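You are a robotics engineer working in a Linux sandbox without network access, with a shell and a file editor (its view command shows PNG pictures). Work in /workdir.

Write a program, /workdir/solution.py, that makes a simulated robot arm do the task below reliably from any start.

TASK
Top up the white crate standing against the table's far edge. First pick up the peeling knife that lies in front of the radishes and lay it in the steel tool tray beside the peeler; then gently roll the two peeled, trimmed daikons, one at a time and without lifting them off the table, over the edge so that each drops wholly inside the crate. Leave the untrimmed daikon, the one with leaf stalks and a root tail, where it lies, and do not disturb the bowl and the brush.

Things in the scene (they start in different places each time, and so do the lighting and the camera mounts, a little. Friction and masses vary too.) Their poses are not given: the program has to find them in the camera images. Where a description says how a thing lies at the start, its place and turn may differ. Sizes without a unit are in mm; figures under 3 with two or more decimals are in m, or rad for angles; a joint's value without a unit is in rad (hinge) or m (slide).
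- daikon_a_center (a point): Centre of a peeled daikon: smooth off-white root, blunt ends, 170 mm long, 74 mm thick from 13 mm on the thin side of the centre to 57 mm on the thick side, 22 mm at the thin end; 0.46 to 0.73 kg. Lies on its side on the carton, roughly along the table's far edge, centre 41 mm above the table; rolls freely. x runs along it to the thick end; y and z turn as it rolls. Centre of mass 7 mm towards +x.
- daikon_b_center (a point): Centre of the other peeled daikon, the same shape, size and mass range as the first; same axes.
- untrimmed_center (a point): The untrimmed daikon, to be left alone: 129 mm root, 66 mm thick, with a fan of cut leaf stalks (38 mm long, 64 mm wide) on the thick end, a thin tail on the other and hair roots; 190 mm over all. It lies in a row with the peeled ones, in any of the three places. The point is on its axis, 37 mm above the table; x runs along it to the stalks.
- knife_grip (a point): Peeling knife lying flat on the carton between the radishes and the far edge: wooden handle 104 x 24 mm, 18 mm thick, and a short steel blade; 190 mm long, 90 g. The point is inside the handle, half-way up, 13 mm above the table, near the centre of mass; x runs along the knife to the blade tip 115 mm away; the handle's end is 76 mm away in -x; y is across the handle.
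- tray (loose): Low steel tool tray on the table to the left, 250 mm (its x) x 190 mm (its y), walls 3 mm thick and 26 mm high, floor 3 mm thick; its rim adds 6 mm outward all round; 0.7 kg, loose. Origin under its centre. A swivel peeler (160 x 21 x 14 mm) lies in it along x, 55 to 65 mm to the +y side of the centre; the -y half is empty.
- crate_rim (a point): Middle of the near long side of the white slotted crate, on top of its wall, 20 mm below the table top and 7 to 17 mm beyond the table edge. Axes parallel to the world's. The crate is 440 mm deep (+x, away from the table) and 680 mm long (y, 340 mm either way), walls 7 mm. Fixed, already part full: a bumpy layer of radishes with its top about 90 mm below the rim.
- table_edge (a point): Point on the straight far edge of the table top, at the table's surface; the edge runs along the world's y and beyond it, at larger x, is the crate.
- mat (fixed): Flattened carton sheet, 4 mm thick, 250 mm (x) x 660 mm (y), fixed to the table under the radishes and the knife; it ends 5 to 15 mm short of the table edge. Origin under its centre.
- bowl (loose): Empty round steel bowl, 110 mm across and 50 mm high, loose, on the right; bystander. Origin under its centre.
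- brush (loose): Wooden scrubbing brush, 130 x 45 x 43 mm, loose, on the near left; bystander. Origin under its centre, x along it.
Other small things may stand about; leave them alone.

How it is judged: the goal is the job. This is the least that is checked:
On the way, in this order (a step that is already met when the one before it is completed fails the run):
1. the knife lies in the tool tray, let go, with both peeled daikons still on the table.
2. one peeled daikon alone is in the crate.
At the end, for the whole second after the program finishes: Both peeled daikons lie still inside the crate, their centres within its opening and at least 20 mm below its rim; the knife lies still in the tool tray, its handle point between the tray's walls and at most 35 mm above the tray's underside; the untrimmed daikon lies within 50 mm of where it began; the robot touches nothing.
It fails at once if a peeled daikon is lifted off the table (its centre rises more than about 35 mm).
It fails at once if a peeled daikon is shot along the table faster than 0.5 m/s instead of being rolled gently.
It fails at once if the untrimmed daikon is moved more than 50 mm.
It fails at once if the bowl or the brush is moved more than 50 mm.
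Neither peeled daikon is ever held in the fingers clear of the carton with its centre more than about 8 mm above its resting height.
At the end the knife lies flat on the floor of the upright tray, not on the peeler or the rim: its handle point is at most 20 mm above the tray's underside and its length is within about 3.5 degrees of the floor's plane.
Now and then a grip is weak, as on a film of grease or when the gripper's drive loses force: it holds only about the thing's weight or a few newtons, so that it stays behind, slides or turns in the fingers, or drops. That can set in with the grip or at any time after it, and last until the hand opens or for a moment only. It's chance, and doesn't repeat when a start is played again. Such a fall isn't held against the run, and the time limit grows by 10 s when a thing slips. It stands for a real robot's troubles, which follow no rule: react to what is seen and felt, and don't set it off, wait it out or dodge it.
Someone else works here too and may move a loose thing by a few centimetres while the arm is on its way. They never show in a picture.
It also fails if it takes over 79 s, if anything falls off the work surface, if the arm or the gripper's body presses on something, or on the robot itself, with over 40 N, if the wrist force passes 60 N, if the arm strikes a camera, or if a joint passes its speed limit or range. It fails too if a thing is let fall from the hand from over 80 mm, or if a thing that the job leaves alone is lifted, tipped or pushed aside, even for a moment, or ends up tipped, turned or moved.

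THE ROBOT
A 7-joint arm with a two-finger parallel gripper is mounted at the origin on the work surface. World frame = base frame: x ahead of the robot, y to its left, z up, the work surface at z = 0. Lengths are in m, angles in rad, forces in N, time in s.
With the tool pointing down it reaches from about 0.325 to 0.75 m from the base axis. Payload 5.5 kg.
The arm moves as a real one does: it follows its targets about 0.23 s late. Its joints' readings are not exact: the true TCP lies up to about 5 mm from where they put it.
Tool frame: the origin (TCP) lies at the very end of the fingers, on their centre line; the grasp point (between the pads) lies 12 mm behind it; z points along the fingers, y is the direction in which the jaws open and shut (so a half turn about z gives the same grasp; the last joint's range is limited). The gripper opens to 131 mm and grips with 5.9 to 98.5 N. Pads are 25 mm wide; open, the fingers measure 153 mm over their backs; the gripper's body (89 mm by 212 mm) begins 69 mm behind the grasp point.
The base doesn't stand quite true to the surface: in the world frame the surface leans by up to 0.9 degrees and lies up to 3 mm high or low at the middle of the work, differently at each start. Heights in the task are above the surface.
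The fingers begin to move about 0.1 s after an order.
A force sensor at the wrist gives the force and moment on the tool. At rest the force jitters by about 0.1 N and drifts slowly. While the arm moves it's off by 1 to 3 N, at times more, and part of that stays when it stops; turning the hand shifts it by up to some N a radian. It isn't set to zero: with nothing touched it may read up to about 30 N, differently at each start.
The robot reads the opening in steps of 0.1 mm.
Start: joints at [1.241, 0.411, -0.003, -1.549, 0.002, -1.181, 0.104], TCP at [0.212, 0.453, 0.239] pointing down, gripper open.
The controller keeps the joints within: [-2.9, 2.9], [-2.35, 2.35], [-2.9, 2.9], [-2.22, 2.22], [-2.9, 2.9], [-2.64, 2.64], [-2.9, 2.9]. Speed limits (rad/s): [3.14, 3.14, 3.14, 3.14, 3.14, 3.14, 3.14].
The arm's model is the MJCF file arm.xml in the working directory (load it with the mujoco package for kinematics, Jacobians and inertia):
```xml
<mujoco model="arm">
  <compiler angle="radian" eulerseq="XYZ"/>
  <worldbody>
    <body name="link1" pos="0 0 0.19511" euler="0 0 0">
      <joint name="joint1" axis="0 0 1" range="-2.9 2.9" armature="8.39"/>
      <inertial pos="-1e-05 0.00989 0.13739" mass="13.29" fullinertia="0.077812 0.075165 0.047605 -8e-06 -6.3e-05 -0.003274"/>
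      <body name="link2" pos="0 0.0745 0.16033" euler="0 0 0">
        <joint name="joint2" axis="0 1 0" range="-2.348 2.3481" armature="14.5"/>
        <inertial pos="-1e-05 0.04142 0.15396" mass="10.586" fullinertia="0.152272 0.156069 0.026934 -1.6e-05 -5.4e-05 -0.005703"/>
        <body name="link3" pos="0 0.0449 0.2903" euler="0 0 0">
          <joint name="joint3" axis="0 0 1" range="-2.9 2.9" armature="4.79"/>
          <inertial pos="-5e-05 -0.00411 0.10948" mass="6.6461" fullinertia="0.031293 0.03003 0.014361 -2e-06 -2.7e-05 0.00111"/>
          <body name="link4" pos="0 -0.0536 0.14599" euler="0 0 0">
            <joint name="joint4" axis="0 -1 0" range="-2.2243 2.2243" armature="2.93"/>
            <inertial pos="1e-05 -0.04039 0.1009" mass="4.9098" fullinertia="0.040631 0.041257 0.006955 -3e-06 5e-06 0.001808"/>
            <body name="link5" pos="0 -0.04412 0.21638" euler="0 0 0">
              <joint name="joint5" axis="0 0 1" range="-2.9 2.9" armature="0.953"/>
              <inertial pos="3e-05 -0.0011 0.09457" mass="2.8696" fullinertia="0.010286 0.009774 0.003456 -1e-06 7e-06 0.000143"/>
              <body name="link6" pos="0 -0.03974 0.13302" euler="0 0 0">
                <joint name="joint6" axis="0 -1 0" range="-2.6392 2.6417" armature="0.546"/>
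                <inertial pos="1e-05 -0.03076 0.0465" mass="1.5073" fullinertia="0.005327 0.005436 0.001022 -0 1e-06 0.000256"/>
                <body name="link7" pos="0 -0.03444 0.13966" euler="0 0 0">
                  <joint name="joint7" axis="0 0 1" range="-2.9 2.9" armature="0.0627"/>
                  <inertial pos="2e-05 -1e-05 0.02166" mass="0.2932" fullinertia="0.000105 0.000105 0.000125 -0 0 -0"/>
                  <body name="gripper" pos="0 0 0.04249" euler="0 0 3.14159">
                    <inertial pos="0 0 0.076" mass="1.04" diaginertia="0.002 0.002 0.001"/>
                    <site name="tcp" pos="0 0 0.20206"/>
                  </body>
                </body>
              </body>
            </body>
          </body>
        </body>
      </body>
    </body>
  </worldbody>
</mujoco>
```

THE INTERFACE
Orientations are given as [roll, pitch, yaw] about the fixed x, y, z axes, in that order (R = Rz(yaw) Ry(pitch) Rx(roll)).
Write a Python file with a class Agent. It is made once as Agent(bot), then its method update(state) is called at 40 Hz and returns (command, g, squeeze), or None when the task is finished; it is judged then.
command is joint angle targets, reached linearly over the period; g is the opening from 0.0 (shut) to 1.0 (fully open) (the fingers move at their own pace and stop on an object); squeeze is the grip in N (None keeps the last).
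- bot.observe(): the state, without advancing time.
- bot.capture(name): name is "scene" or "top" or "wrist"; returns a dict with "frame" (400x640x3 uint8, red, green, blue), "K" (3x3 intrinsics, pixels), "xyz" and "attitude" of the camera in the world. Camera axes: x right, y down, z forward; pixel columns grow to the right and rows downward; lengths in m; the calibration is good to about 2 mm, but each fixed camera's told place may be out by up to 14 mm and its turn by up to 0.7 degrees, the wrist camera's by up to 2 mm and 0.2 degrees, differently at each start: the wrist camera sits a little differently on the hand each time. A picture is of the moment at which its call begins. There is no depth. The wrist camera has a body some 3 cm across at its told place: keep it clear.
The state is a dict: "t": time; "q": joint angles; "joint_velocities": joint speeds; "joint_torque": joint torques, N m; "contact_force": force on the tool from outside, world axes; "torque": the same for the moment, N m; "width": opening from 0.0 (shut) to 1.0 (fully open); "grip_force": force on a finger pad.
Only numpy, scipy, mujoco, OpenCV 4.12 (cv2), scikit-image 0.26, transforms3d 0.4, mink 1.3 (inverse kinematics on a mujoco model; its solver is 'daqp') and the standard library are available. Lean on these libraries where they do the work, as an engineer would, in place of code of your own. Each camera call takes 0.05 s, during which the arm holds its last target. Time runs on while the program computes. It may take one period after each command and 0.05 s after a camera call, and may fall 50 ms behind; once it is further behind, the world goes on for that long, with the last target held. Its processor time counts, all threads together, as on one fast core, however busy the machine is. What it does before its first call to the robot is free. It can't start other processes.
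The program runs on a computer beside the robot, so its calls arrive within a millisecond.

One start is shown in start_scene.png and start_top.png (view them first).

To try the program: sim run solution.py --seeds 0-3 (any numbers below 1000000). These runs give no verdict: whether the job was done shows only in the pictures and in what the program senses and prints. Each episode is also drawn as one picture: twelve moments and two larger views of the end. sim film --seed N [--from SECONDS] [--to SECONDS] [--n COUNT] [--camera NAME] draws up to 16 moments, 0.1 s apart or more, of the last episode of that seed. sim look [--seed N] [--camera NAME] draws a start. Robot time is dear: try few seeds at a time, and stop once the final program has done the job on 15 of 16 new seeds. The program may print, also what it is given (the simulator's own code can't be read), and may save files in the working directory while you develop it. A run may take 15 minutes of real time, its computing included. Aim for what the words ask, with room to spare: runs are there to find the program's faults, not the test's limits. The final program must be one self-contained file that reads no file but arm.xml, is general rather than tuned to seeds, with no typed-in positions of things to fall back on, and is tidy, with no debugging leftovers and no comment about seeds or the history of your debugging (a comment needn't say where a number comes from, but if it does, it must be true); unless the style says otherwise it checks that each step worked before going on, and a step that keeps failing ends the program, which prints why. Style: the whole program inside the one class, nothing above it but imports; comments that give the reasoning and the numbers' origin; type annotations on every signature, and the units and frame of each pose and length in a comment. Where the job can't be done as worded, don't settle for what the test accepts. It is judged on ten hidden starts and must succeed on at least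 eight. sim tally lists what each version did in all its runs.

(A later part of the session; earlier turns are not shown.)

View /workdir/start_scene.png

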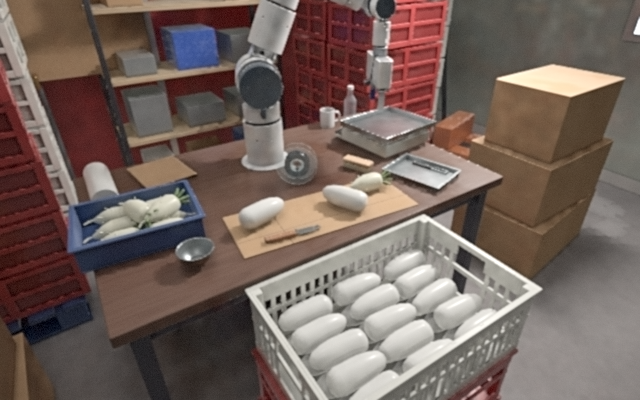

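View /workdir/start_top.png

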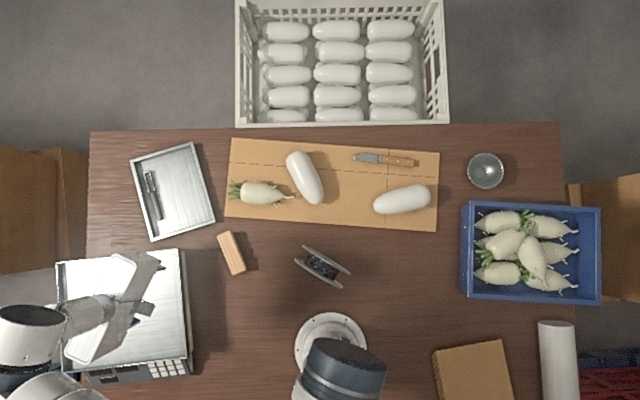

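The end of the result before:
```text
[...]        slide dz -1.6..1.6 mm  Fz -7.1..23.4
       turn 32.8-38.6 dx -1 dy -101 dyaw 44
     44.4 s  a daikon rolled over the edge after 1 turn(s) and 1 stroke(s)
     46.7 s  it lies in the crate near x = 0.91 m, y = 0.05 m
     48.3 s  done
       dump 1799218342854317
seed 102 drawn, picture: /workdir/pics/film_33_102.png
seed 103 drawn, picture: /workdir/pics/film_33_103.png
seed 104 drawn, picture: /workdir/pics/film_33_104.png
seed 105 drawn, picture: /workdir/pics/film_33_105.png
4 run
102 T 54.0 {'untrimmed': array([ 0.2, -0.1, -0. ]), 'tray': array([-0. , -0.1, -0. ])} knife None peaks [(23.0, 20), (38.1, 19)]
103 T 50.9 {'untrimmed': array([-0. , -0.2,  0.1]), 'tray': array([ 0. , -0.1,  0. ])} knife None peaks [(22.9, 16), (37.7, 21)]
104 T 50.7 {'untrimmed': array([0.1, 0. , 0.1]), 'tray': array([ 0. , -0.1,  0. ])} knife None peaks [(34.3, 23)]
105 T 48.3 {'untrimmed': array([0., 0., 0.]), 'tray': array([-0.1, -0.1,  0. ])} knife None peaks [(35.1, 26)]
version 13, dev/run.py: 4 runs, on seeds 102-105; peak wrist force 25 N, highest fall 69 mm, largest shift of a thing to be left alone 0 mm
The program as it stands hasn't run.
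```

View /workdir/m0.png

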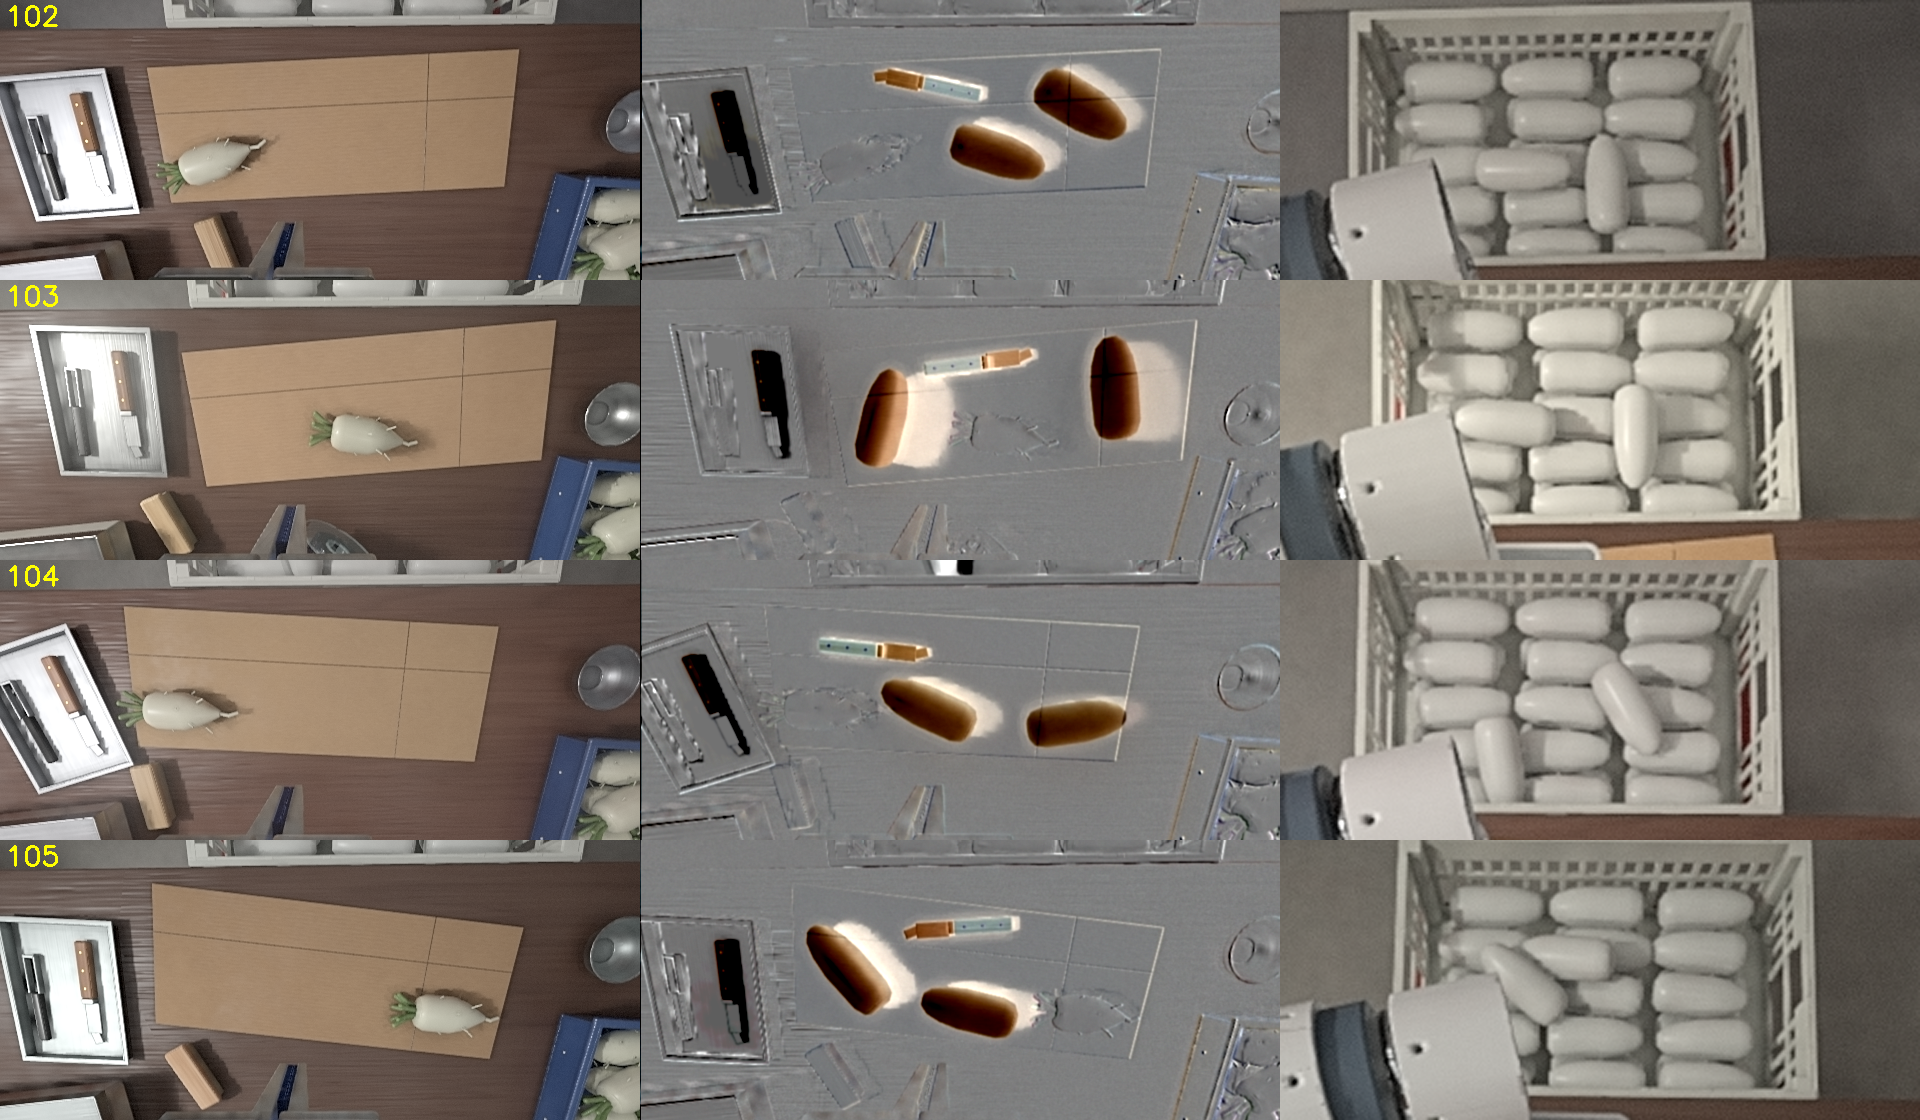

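```bash
cd /workdir && cat > dev/ends.py <<'E'
import sys,glob,os,cv2,numpy as np
o=[]
for s in sys.argv[1].split(','):
    f=max(glob.glob(f'pics/film_*_{s}.png'),key=os.path.getmtime);im=cv2.imread(f)
    e=im[675:].copy();st=cv2.resize(im[:225,:300],(600,450),interpolation=cv2.INTER_CUBIC)
    r=np.hstack([st,e]);cv2.putText(r,s,(5,60),0,1.2,(0,255,255),2);o.append(r)
cv2.imwrite('m0.png',np.vstack(o))
E
sim run solution.py --seeds 106-109; sim tally | tail -2; python dev/ends.py 106,107,108,109
```

View /workdir/m0.png

```text
seed 106: ran (52.38 s, 1.81 s of it while the program computed)
  peaks (forces smoothed over 0.04 s; joint_speed as a share of its limit): {'wrist_N': 21.36, 'joint_speed': 0.66}
  printed:
     16.7 s  the knife lies in the tray
     30.6 s  a daikon rolled over the edge after 1 turn(s) and 1 stroke(s)
     33.0 s  it lies in the crate near x = 0.96 m, y = -0.01 m
     46.9 s  a daikon rolled over the edge after 1 turn(s) and 1 stroke(s)
     49.5 s  it lies in the crate near x = 0.86 m, y = -0.32 m
     51.1 s  done
seed 107: ran (51.26 s, 1.71 s of it while the program computed)
  peaks (forces smoothed over 0.04 s; joint_speed as a share of its limit): {'wrist_N': 21.23, 'joint_speed': 0.7}
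  printed:
     17.6 s  the knife lies in the tray
     31.9 s  a daikon rolled over the edge after 1 turn(s) and 1 stroke(s)
     34.6 s  it lies in the crate near x = 0.90 m, y = -0.25 m
     46.0 s  a daikon rolled over the edge after 1 turn(s) and 1 stroke(s)
     48.4 s  it lies in the crate near x = 0.99 m, y = 0.11 m
     50.0 s  done
seed 108: ran (56.99 s, 1.92 s of it while the program computed)
  peaks (forces smoothed over 0.04 s; joint_speed as a share of its limit): {'wrist_N': 19.81, 'joint_speed': 0.69}
  printed:
     16.7 s  the knife lies in the tray
     31.1 s  a daikon rolled over the edge after 1 turn(s) and 1 stroke(s)
     34.4 s  it lies in the crate near x = 0.86 m, y = -0.20 m
     51.7 s  a daikon rolled over the edge after 1 turn(s) and 2 stroke(s)
     54.1 s  it lies in the crate near x = 0.93 m, y = 0.19 m
     55.7 s  done
seed 109: ran (53.47 s, 1.84 s of it while the program computed)
  peaks (forces smoothed over 0.04 s; joint_speed as a share of its limit): {'wrist_N': 21.85, 'joint_speed': 0.66}
  printed:
     16.7 s  the knife lies in the tray
     31.4 s  a daikon rolled over the edge after 1 turn(s) and 1 stroke(s)
     34.3 s  it lies in the crate near x = 0.97 m, y = 0.01 m
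     47.5 s  a daikon rolled over the edge after 1 turn(s) and 1 stroke(s)
     50.6 s  it lies in the crate near x = 0.98 m, y = -0.18 m
     52.2 s  done
seed 106 drawn, picture: /workdir/pics/film_37_106.png
seed 107 drawn, picture: /workdir/pics/film_37_107.png
seed 108 drawn, picture: /workdir/pics/film_37_108.png
seed 109 drawn, picture: /workdir/pics/film_37_109.png
4 run
version 13, dev/run.py: 4 runs, on seeds 102-105; peak wrist force 25 N, highest fall 69 mm, largest shift of a thing to be left alone 0 mm
version 14, solution.py as it stands: 4 runs, on seeds 106-109; peak wrist force 22 N, highest fall 74 mm, largest shift of a thing to be left alone 0 mm
```

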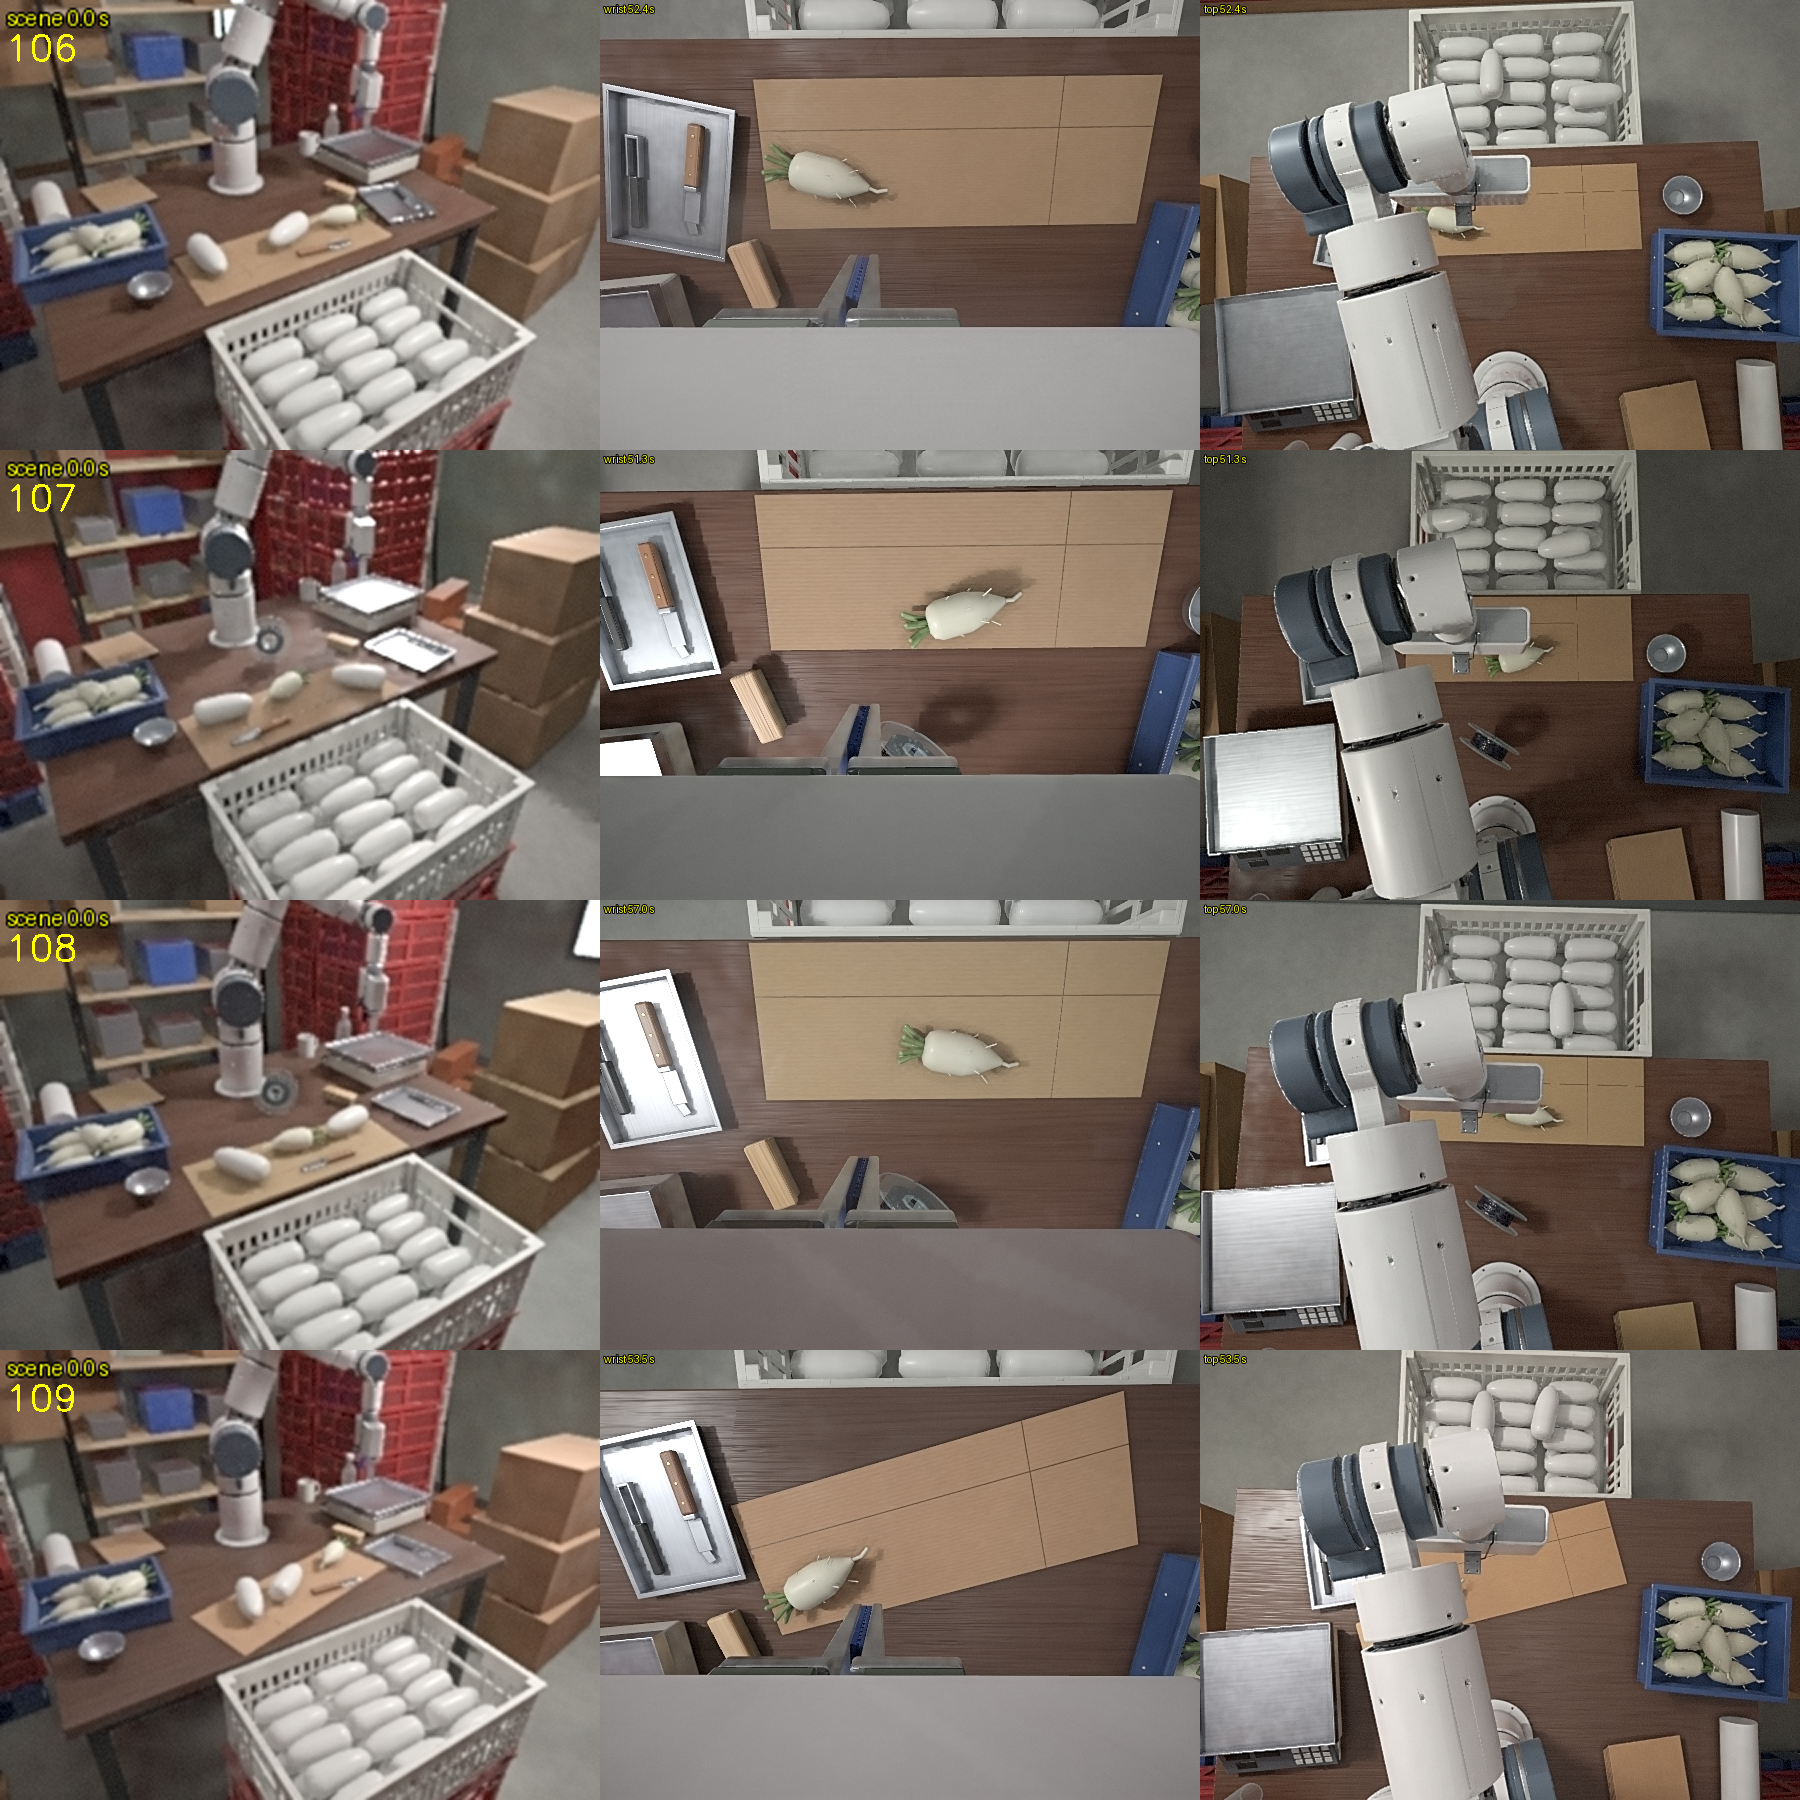

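```bash
cd /workdir && sed -i 's/st=cv2.resize(im\[:225,:300\]/st=cv2.resize(im[450:675,900:1200]/' dev/ends.py; sim run solution.py --seeds 110-113; sim tally | tail -1; python dev/ends.py 110,111,112,113
```

View /workdir/m0.png

```text
seed 110: ran (45.27 s, 1.29 s of it while the program computed)
  peaks (forces smoothed over 0.04 s; joint_speed as a share of its limit): {'wrist_N': 10.76, 'joint_speed': 0.66}
  printed:
     16.1 s  the knife lies in the tray
     27.5 s  a daikon rolled over the edge after 0 turn(s) and 2 stroke(s)
     29.8 s  it lies in the crate near x = 0.82 m, y = 0.02 m
     39.8 s  a daikon rolled over the edge after 0 turn(s) and 2 stroke(s)
     42.4 s  it lies in the crate near x = 0.90 m, y = -0.19 m
     44.0 s  done
seed 111: ran (56.47 s, 1.64 s of it while the program computed)
  peaks (forces smoothed over 0.04 s; joint_speed as a share of its limit): {'wrist_N': 21.99, 'joint_speed': 0.66}
  printed:
     16.7 s  the knife lies in the tray
     29.9 s  a daikon rolled over the edge after 0 turn(s) and 2 stroke(s)
     32.9 s  it lies in the crate near x = 0.85 m, y = 0.01 m
     50.2 s  a daikon rolled over the edge after 1 turn(s) and 2 stroke(s)
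     53.6 s  it lies in the crate near x = 0.87 m, y = -0.33 m
     55.2 s  done
seed 112: ran (45.78 s, 1.31 s of it while the program computed)
  peaks (forces smoothed over 0.04 s; joint_speed as a share of its limit): {'wrist_N': 10.93, 'joint_speed': 0.66}
  printed:
     16.1 s  the knife lies in the tray
     27.7 s  a daikon rolled over the edge after 0 turn(s) and 2 stroke(s)
     30.1 s  it lies in the crate near x = 0.94 m, y = -0.01 m
     40.2 s  a daikon rolled over the edge after 0 turn(s) and 2 stroke(s)
     42.9 s  it lies in the crate near x = 0.90 m, y = -0.20 m
     44.5 s  done
seed 113: ran (44.78 s, 1.55 s of it while the program computed)
  peaks (forces smoothed over 0.04 s; joint_speed as a share of its limit): {'wrist_N': 11.25, 'joint_speed': 0.67}
  printed:
     17.2 s  the knife lies in the tray
     24.8 s  a daikon rolled over the edge after 0 turn(s) and 1 stroke(s)
     27.1 s  it lies in the crate near x = 0.97 m, y = 0.04 m
     39.5 s  a daikon rolled over the edge after 1 turn(s) and 1 stroke(s)
     41.9 s  it lies in the crate near x = 0.91 m, y = -0.03 m
     43.5 s  done
seed 110 drawn, picture: /workdir/pics/film_41_110.png
seed 111 drawn, picture: /workdir/pics/film_41_111.png
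seed 112 drawn, picture: /workdir/pics/film_41_112.png
seed 113 drawn, picture: /workdir/pics/film_41_113.png
4 run
version 14, solution.py as it stands: 8 runs, on seeds 106-113; peak wrist force 22 N, highest fall 74 mm, largest shift of a thing to be left alone 0 mm
```

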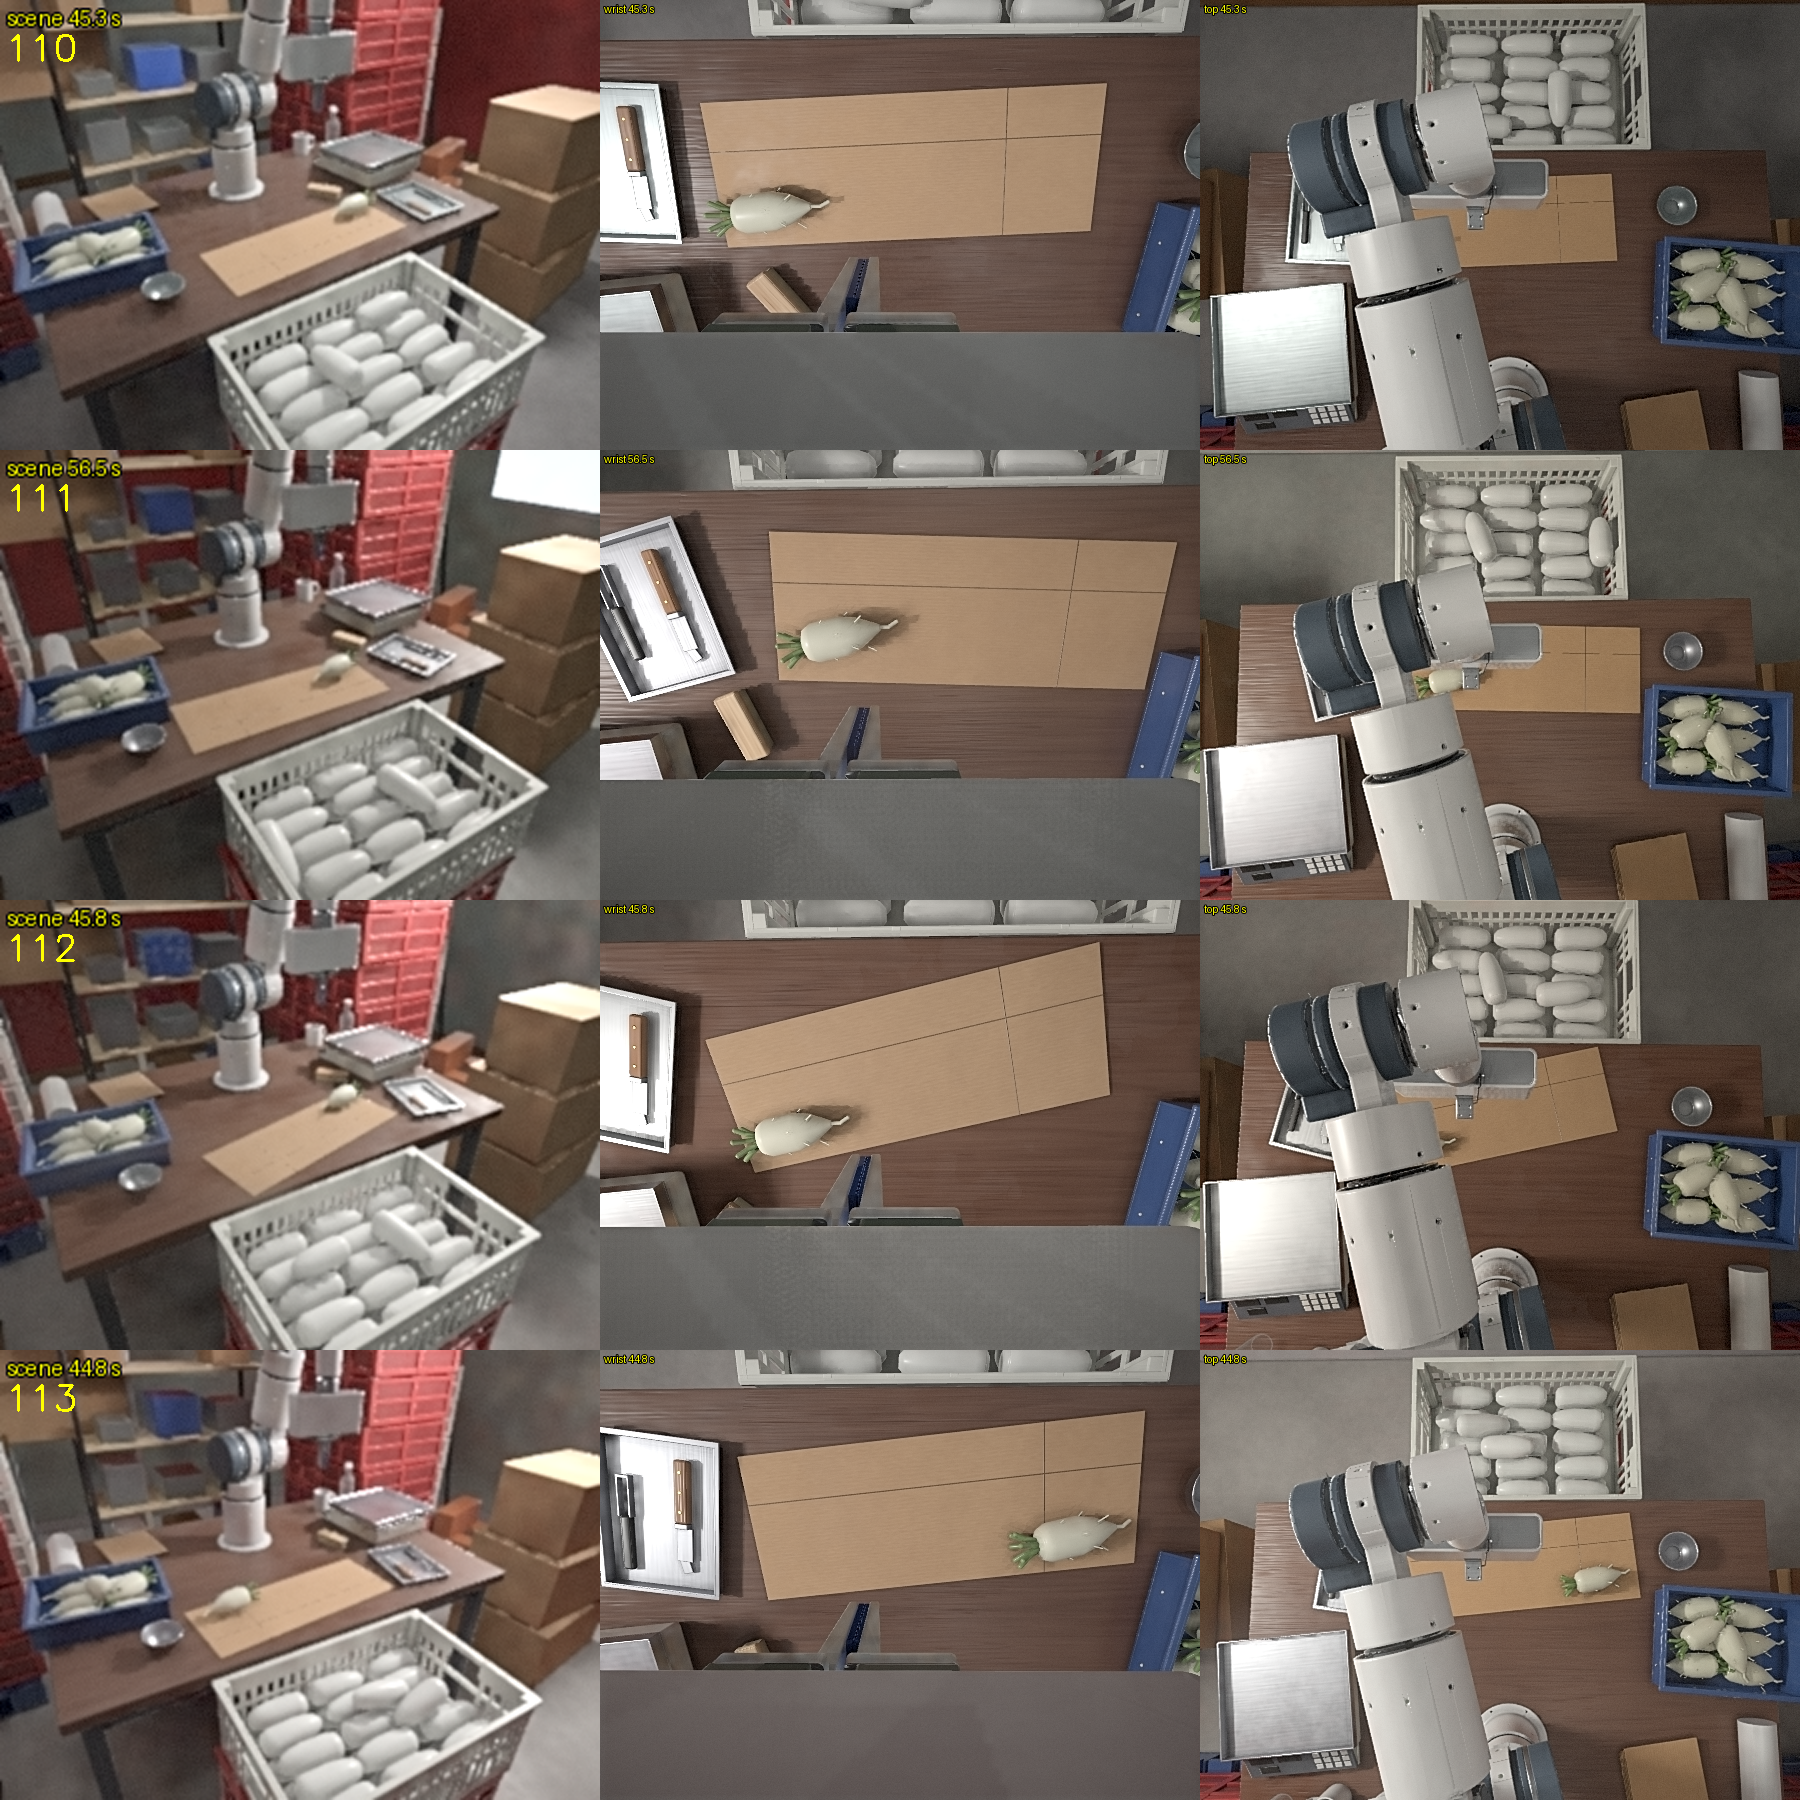

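```bash
cd /workdir && sim film --seed 111 --from 49 --to 56.5 --n 16 --camera top; sim run solution.py --seeds 114-117; sim tally | tail -2; python dev/ends.py 114,115,116,117; cp $(ls -t pics/part_*_111.png | head -1) m1.png
```

View /workdir/m0.png

View /workdir/m1.png

```text
picture: /workdir/pics/part_3_111.png
seed 114: ran (50.1 s, 1.55 s of it while the program computed)
  peaks (forces smoothed over 0.04 s; joint_speed as a share of its limit): {'wrist_N': 19.59, 'joint_speed': 0.67}
  printed:
     16.1 s  the knife lies in the tray
     29.9 s  a daikon rolled over the edge after 1 turn(s) and 1 stroke(s)
     33.0 s  it lies in the crate near x = 0.86 m, y = -0.20 m
     44.9 s  a daikon rolled over the edge after 1 turn(s) and 1 stroke(s)
     47.2 s  it lies in the crate near x = 0.77 m, y = -0.00 m
     48.8 s  done
seed 115: ran (46.23 s, 1.38 s of it while the program computed)
  peaks (forces smoothed over 0.04 s; joint_speed as a share of its limit): {'wrist_N': 17.42, 'joint_speed': 0.67}
  printed:
     16.9 s  the knife lies in the tray
     24.8 s  a daikon rolled over the edge after 0 turn(s) and 1 stroke(s)
     27.1 s  it lies in the crate near x = 0.81 m, y = -0.06 m
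     40.7 s  a daikon rolled over the edge after 1 turn(s) and 1 stroke(s)
     43.3 s  it lies in the crate near x = 0.91 m, y = -0.21 m
     44.9 s  done
seed 116: ran (52.01 s, 1.71 s of it while the program computed)
  peaks (forces smoothed over 0.04 s; joint_speed as a share of its limit): {'wrist_N': 20.14, 'joint_speed': 0.7}
  printed:
     16.8 s  the knife lies in the tray
     31.4 s  a daikon rolled over the edge after 1 turn(s) and 1 stroke(s)
     33.9 s  it lies in the crate near x = 0.86 m, y = -0.17 m
     46.9 s  a daikon rolled over the edge after 1 turn(s) and 1 stroke(s)
     49.1 s  it lies in the crate near x = 0.81 m, y = -0.02 m
     50.7 s  done
seed 117: ran (51.8 s, 1.4 s of it while the program computed)
  peaks (forces smoothed over 0.04 s; joint_speed as a share of its limit): {'wrist_N': 20.19, 'joint_speed': 0.7}
  printed:
     17.1 s  the knife lies in the tray
     31.6 s  a daikon rolled over the edge after 1 turn(s) and 1 stroke(s)
     34.3 s  it lies in the crate near x = 0.88 m, y = -0.22 m
     46.6 s  a daikon rolled over the edge after 1 turn(s) and 1 stroke(s)
     48.9 s  it lies in the crate near x = 0.95 m, y = -0.01 m
     50.5 s  done
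seed 114 drawn, picture: /workdir/pics/film_45_114.png
seed 115 drawn, picture: /workdir/pics/film_45_115.png
seed 116 drawn, picture: /workdir/pics/film_45_116.png
seed 117 drawn, picture: /workdir/pics/film_45_117.png
4 run
version 13, dev/run.py: 4 runs, on seeds 102-105; peak wrist force 25 N, highest fall 69 mm, largest shift of a thing to be left alone 0 mm
version 14, solution.py as it stands: 12 runs, on seeds 106-117; peak wrist force 22 N, highest fall 74 mm, largest shift of a thing to be left alone 0 mm
```

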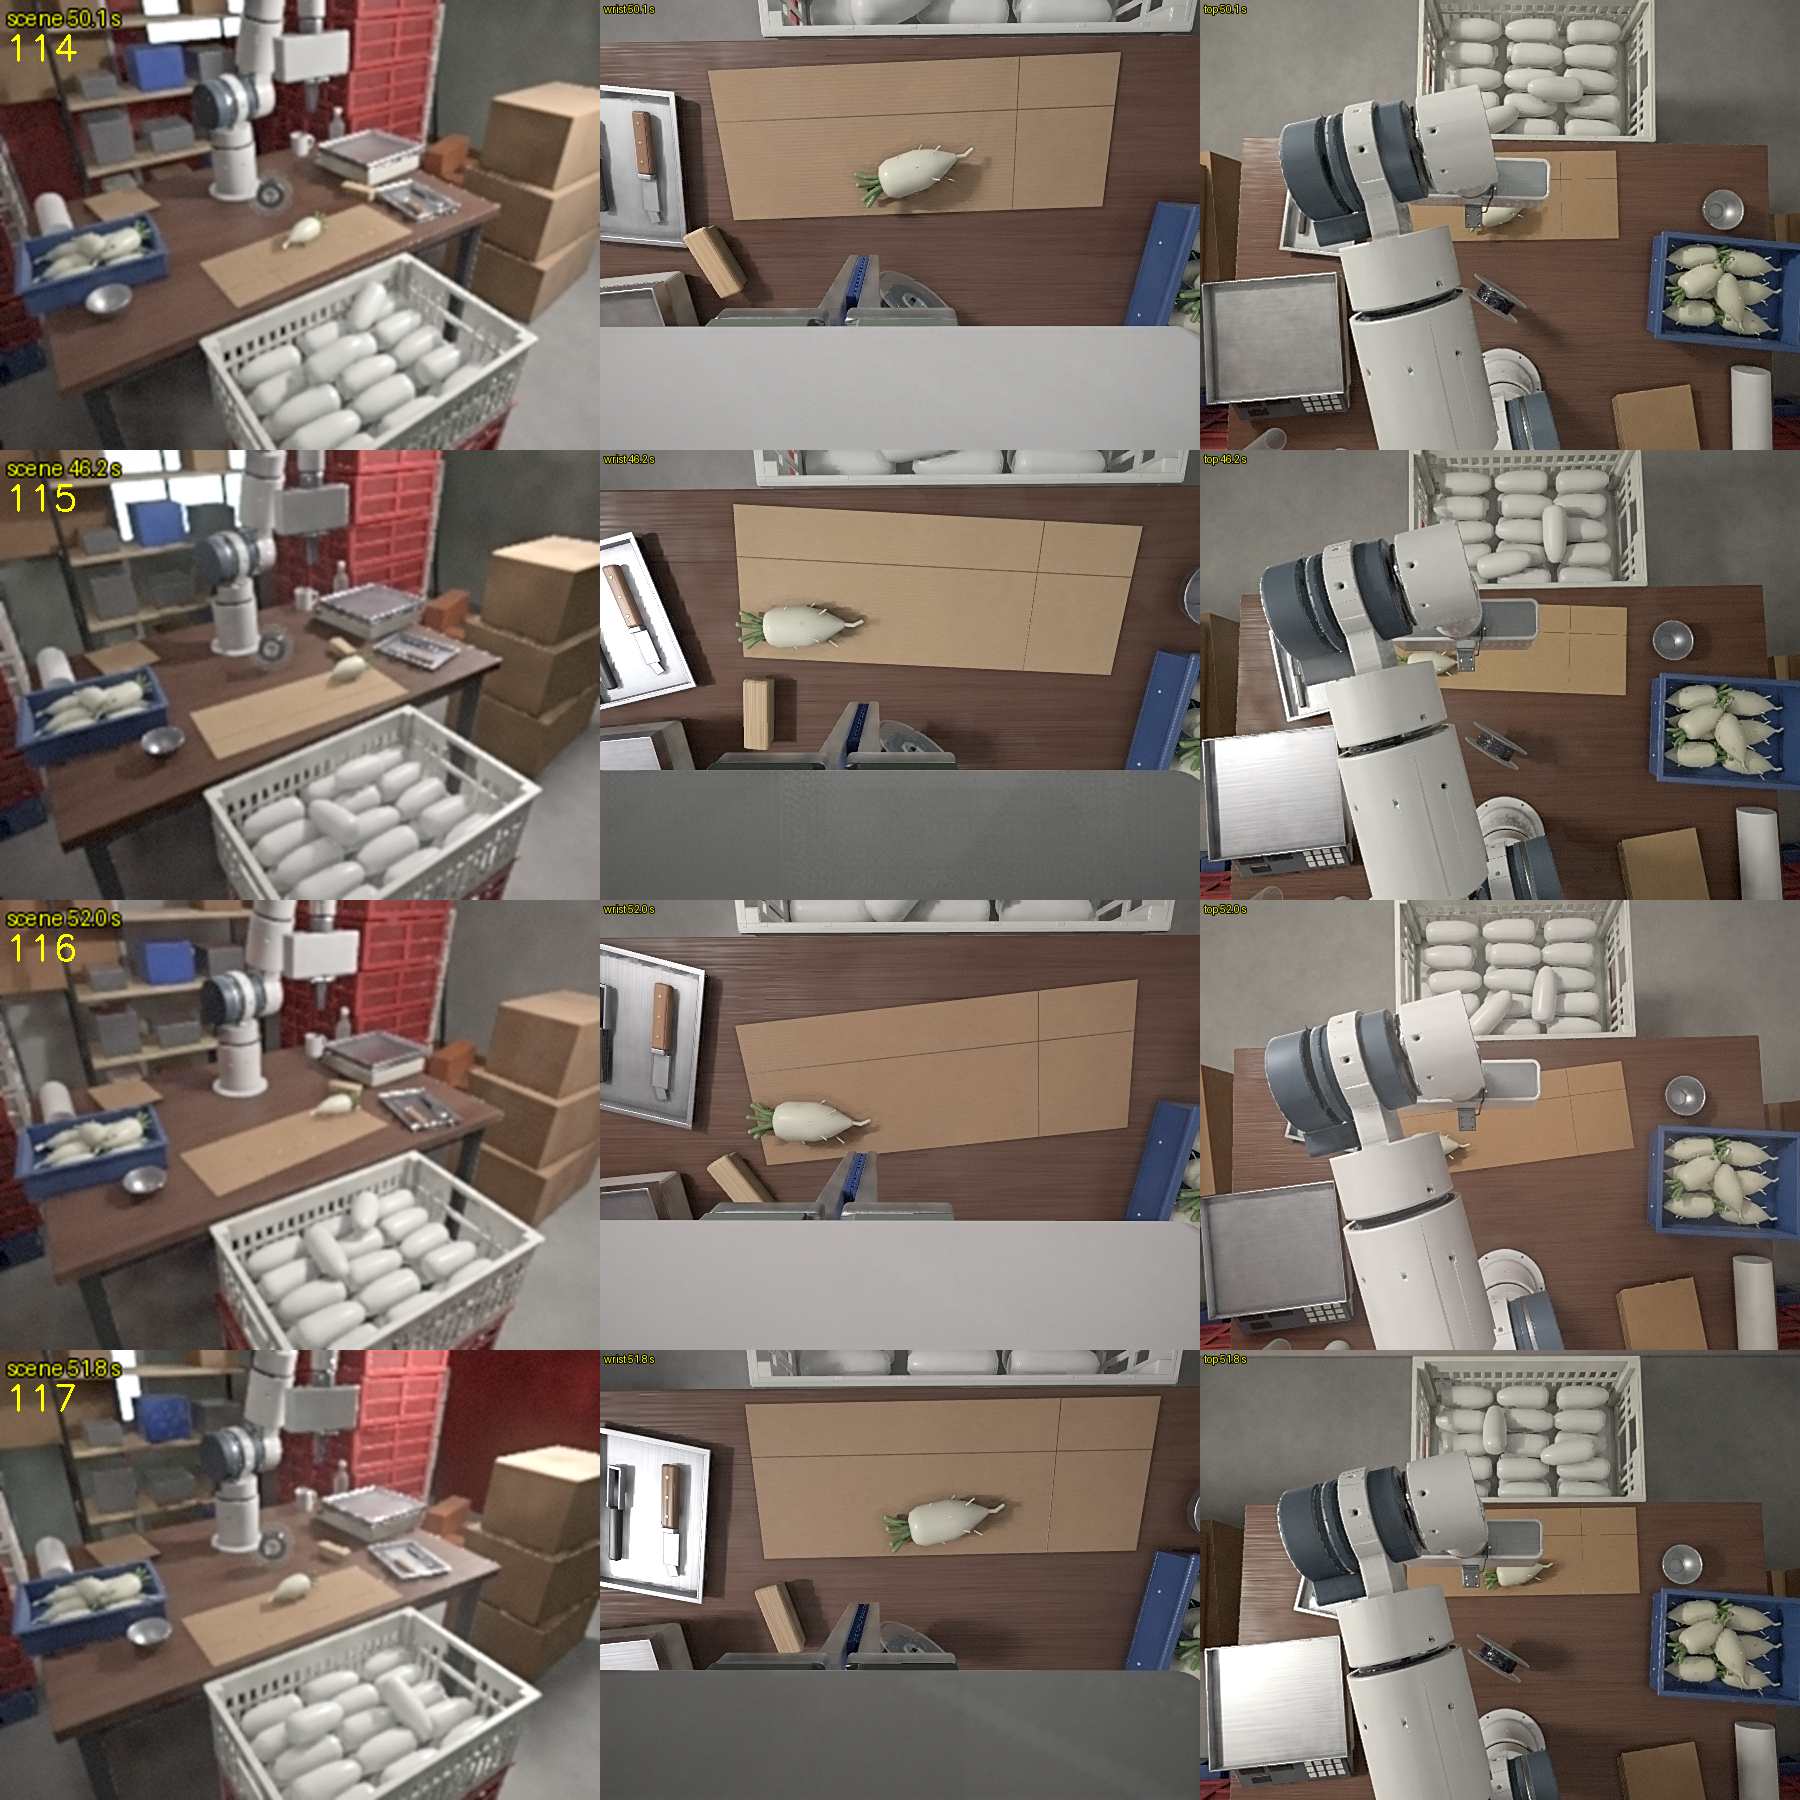

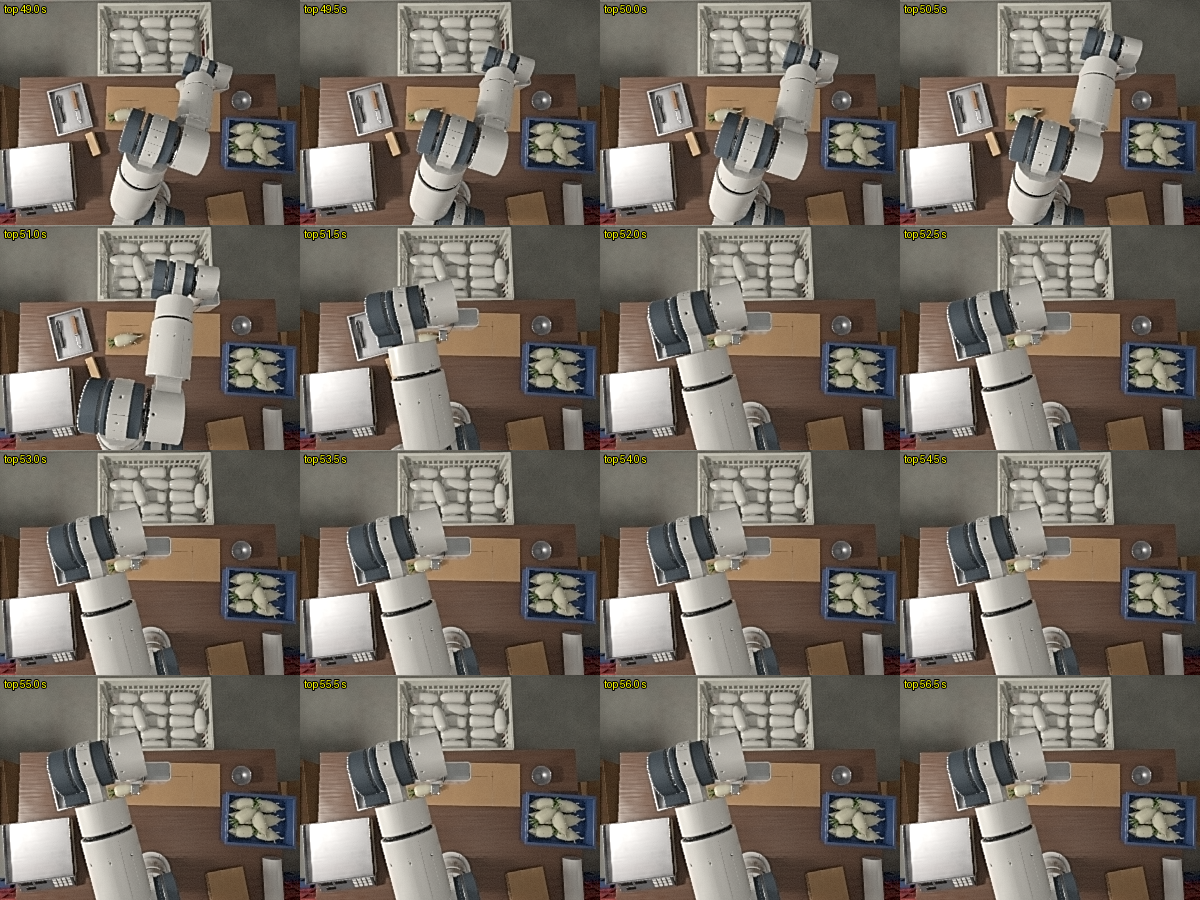

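```bash
cd /workdir && md5sum solution.py && python - <<'E'
import ast
src=open('solution.py').read();t=ast.parse(src)
print({type(n).__name__ for n in t.body},[n.name for n in t.body if isinstance(n,ast.ClassDef)])
F=[n for n in ast.walk(t) if isinstance(n,ast.FunctionDef)]
print('unannotated',[f.name for f in F if f.returns is None or any(a.annotation is None and a.arg!='self' for a in f.args.args)])
print('unused',[f.name for f in F if src.count(f.name)<2])
E
grep -niE "seed|debug|todo|open\(|pickle|imwrite" solution.py
```

```text
6c7f27dda1e1675eb3896a695c4c8b0d  solution.py
{'ImportFrom', 'ClassDef', 'Import'} ['Agent']
unannotated []
unused ['__init__']
```

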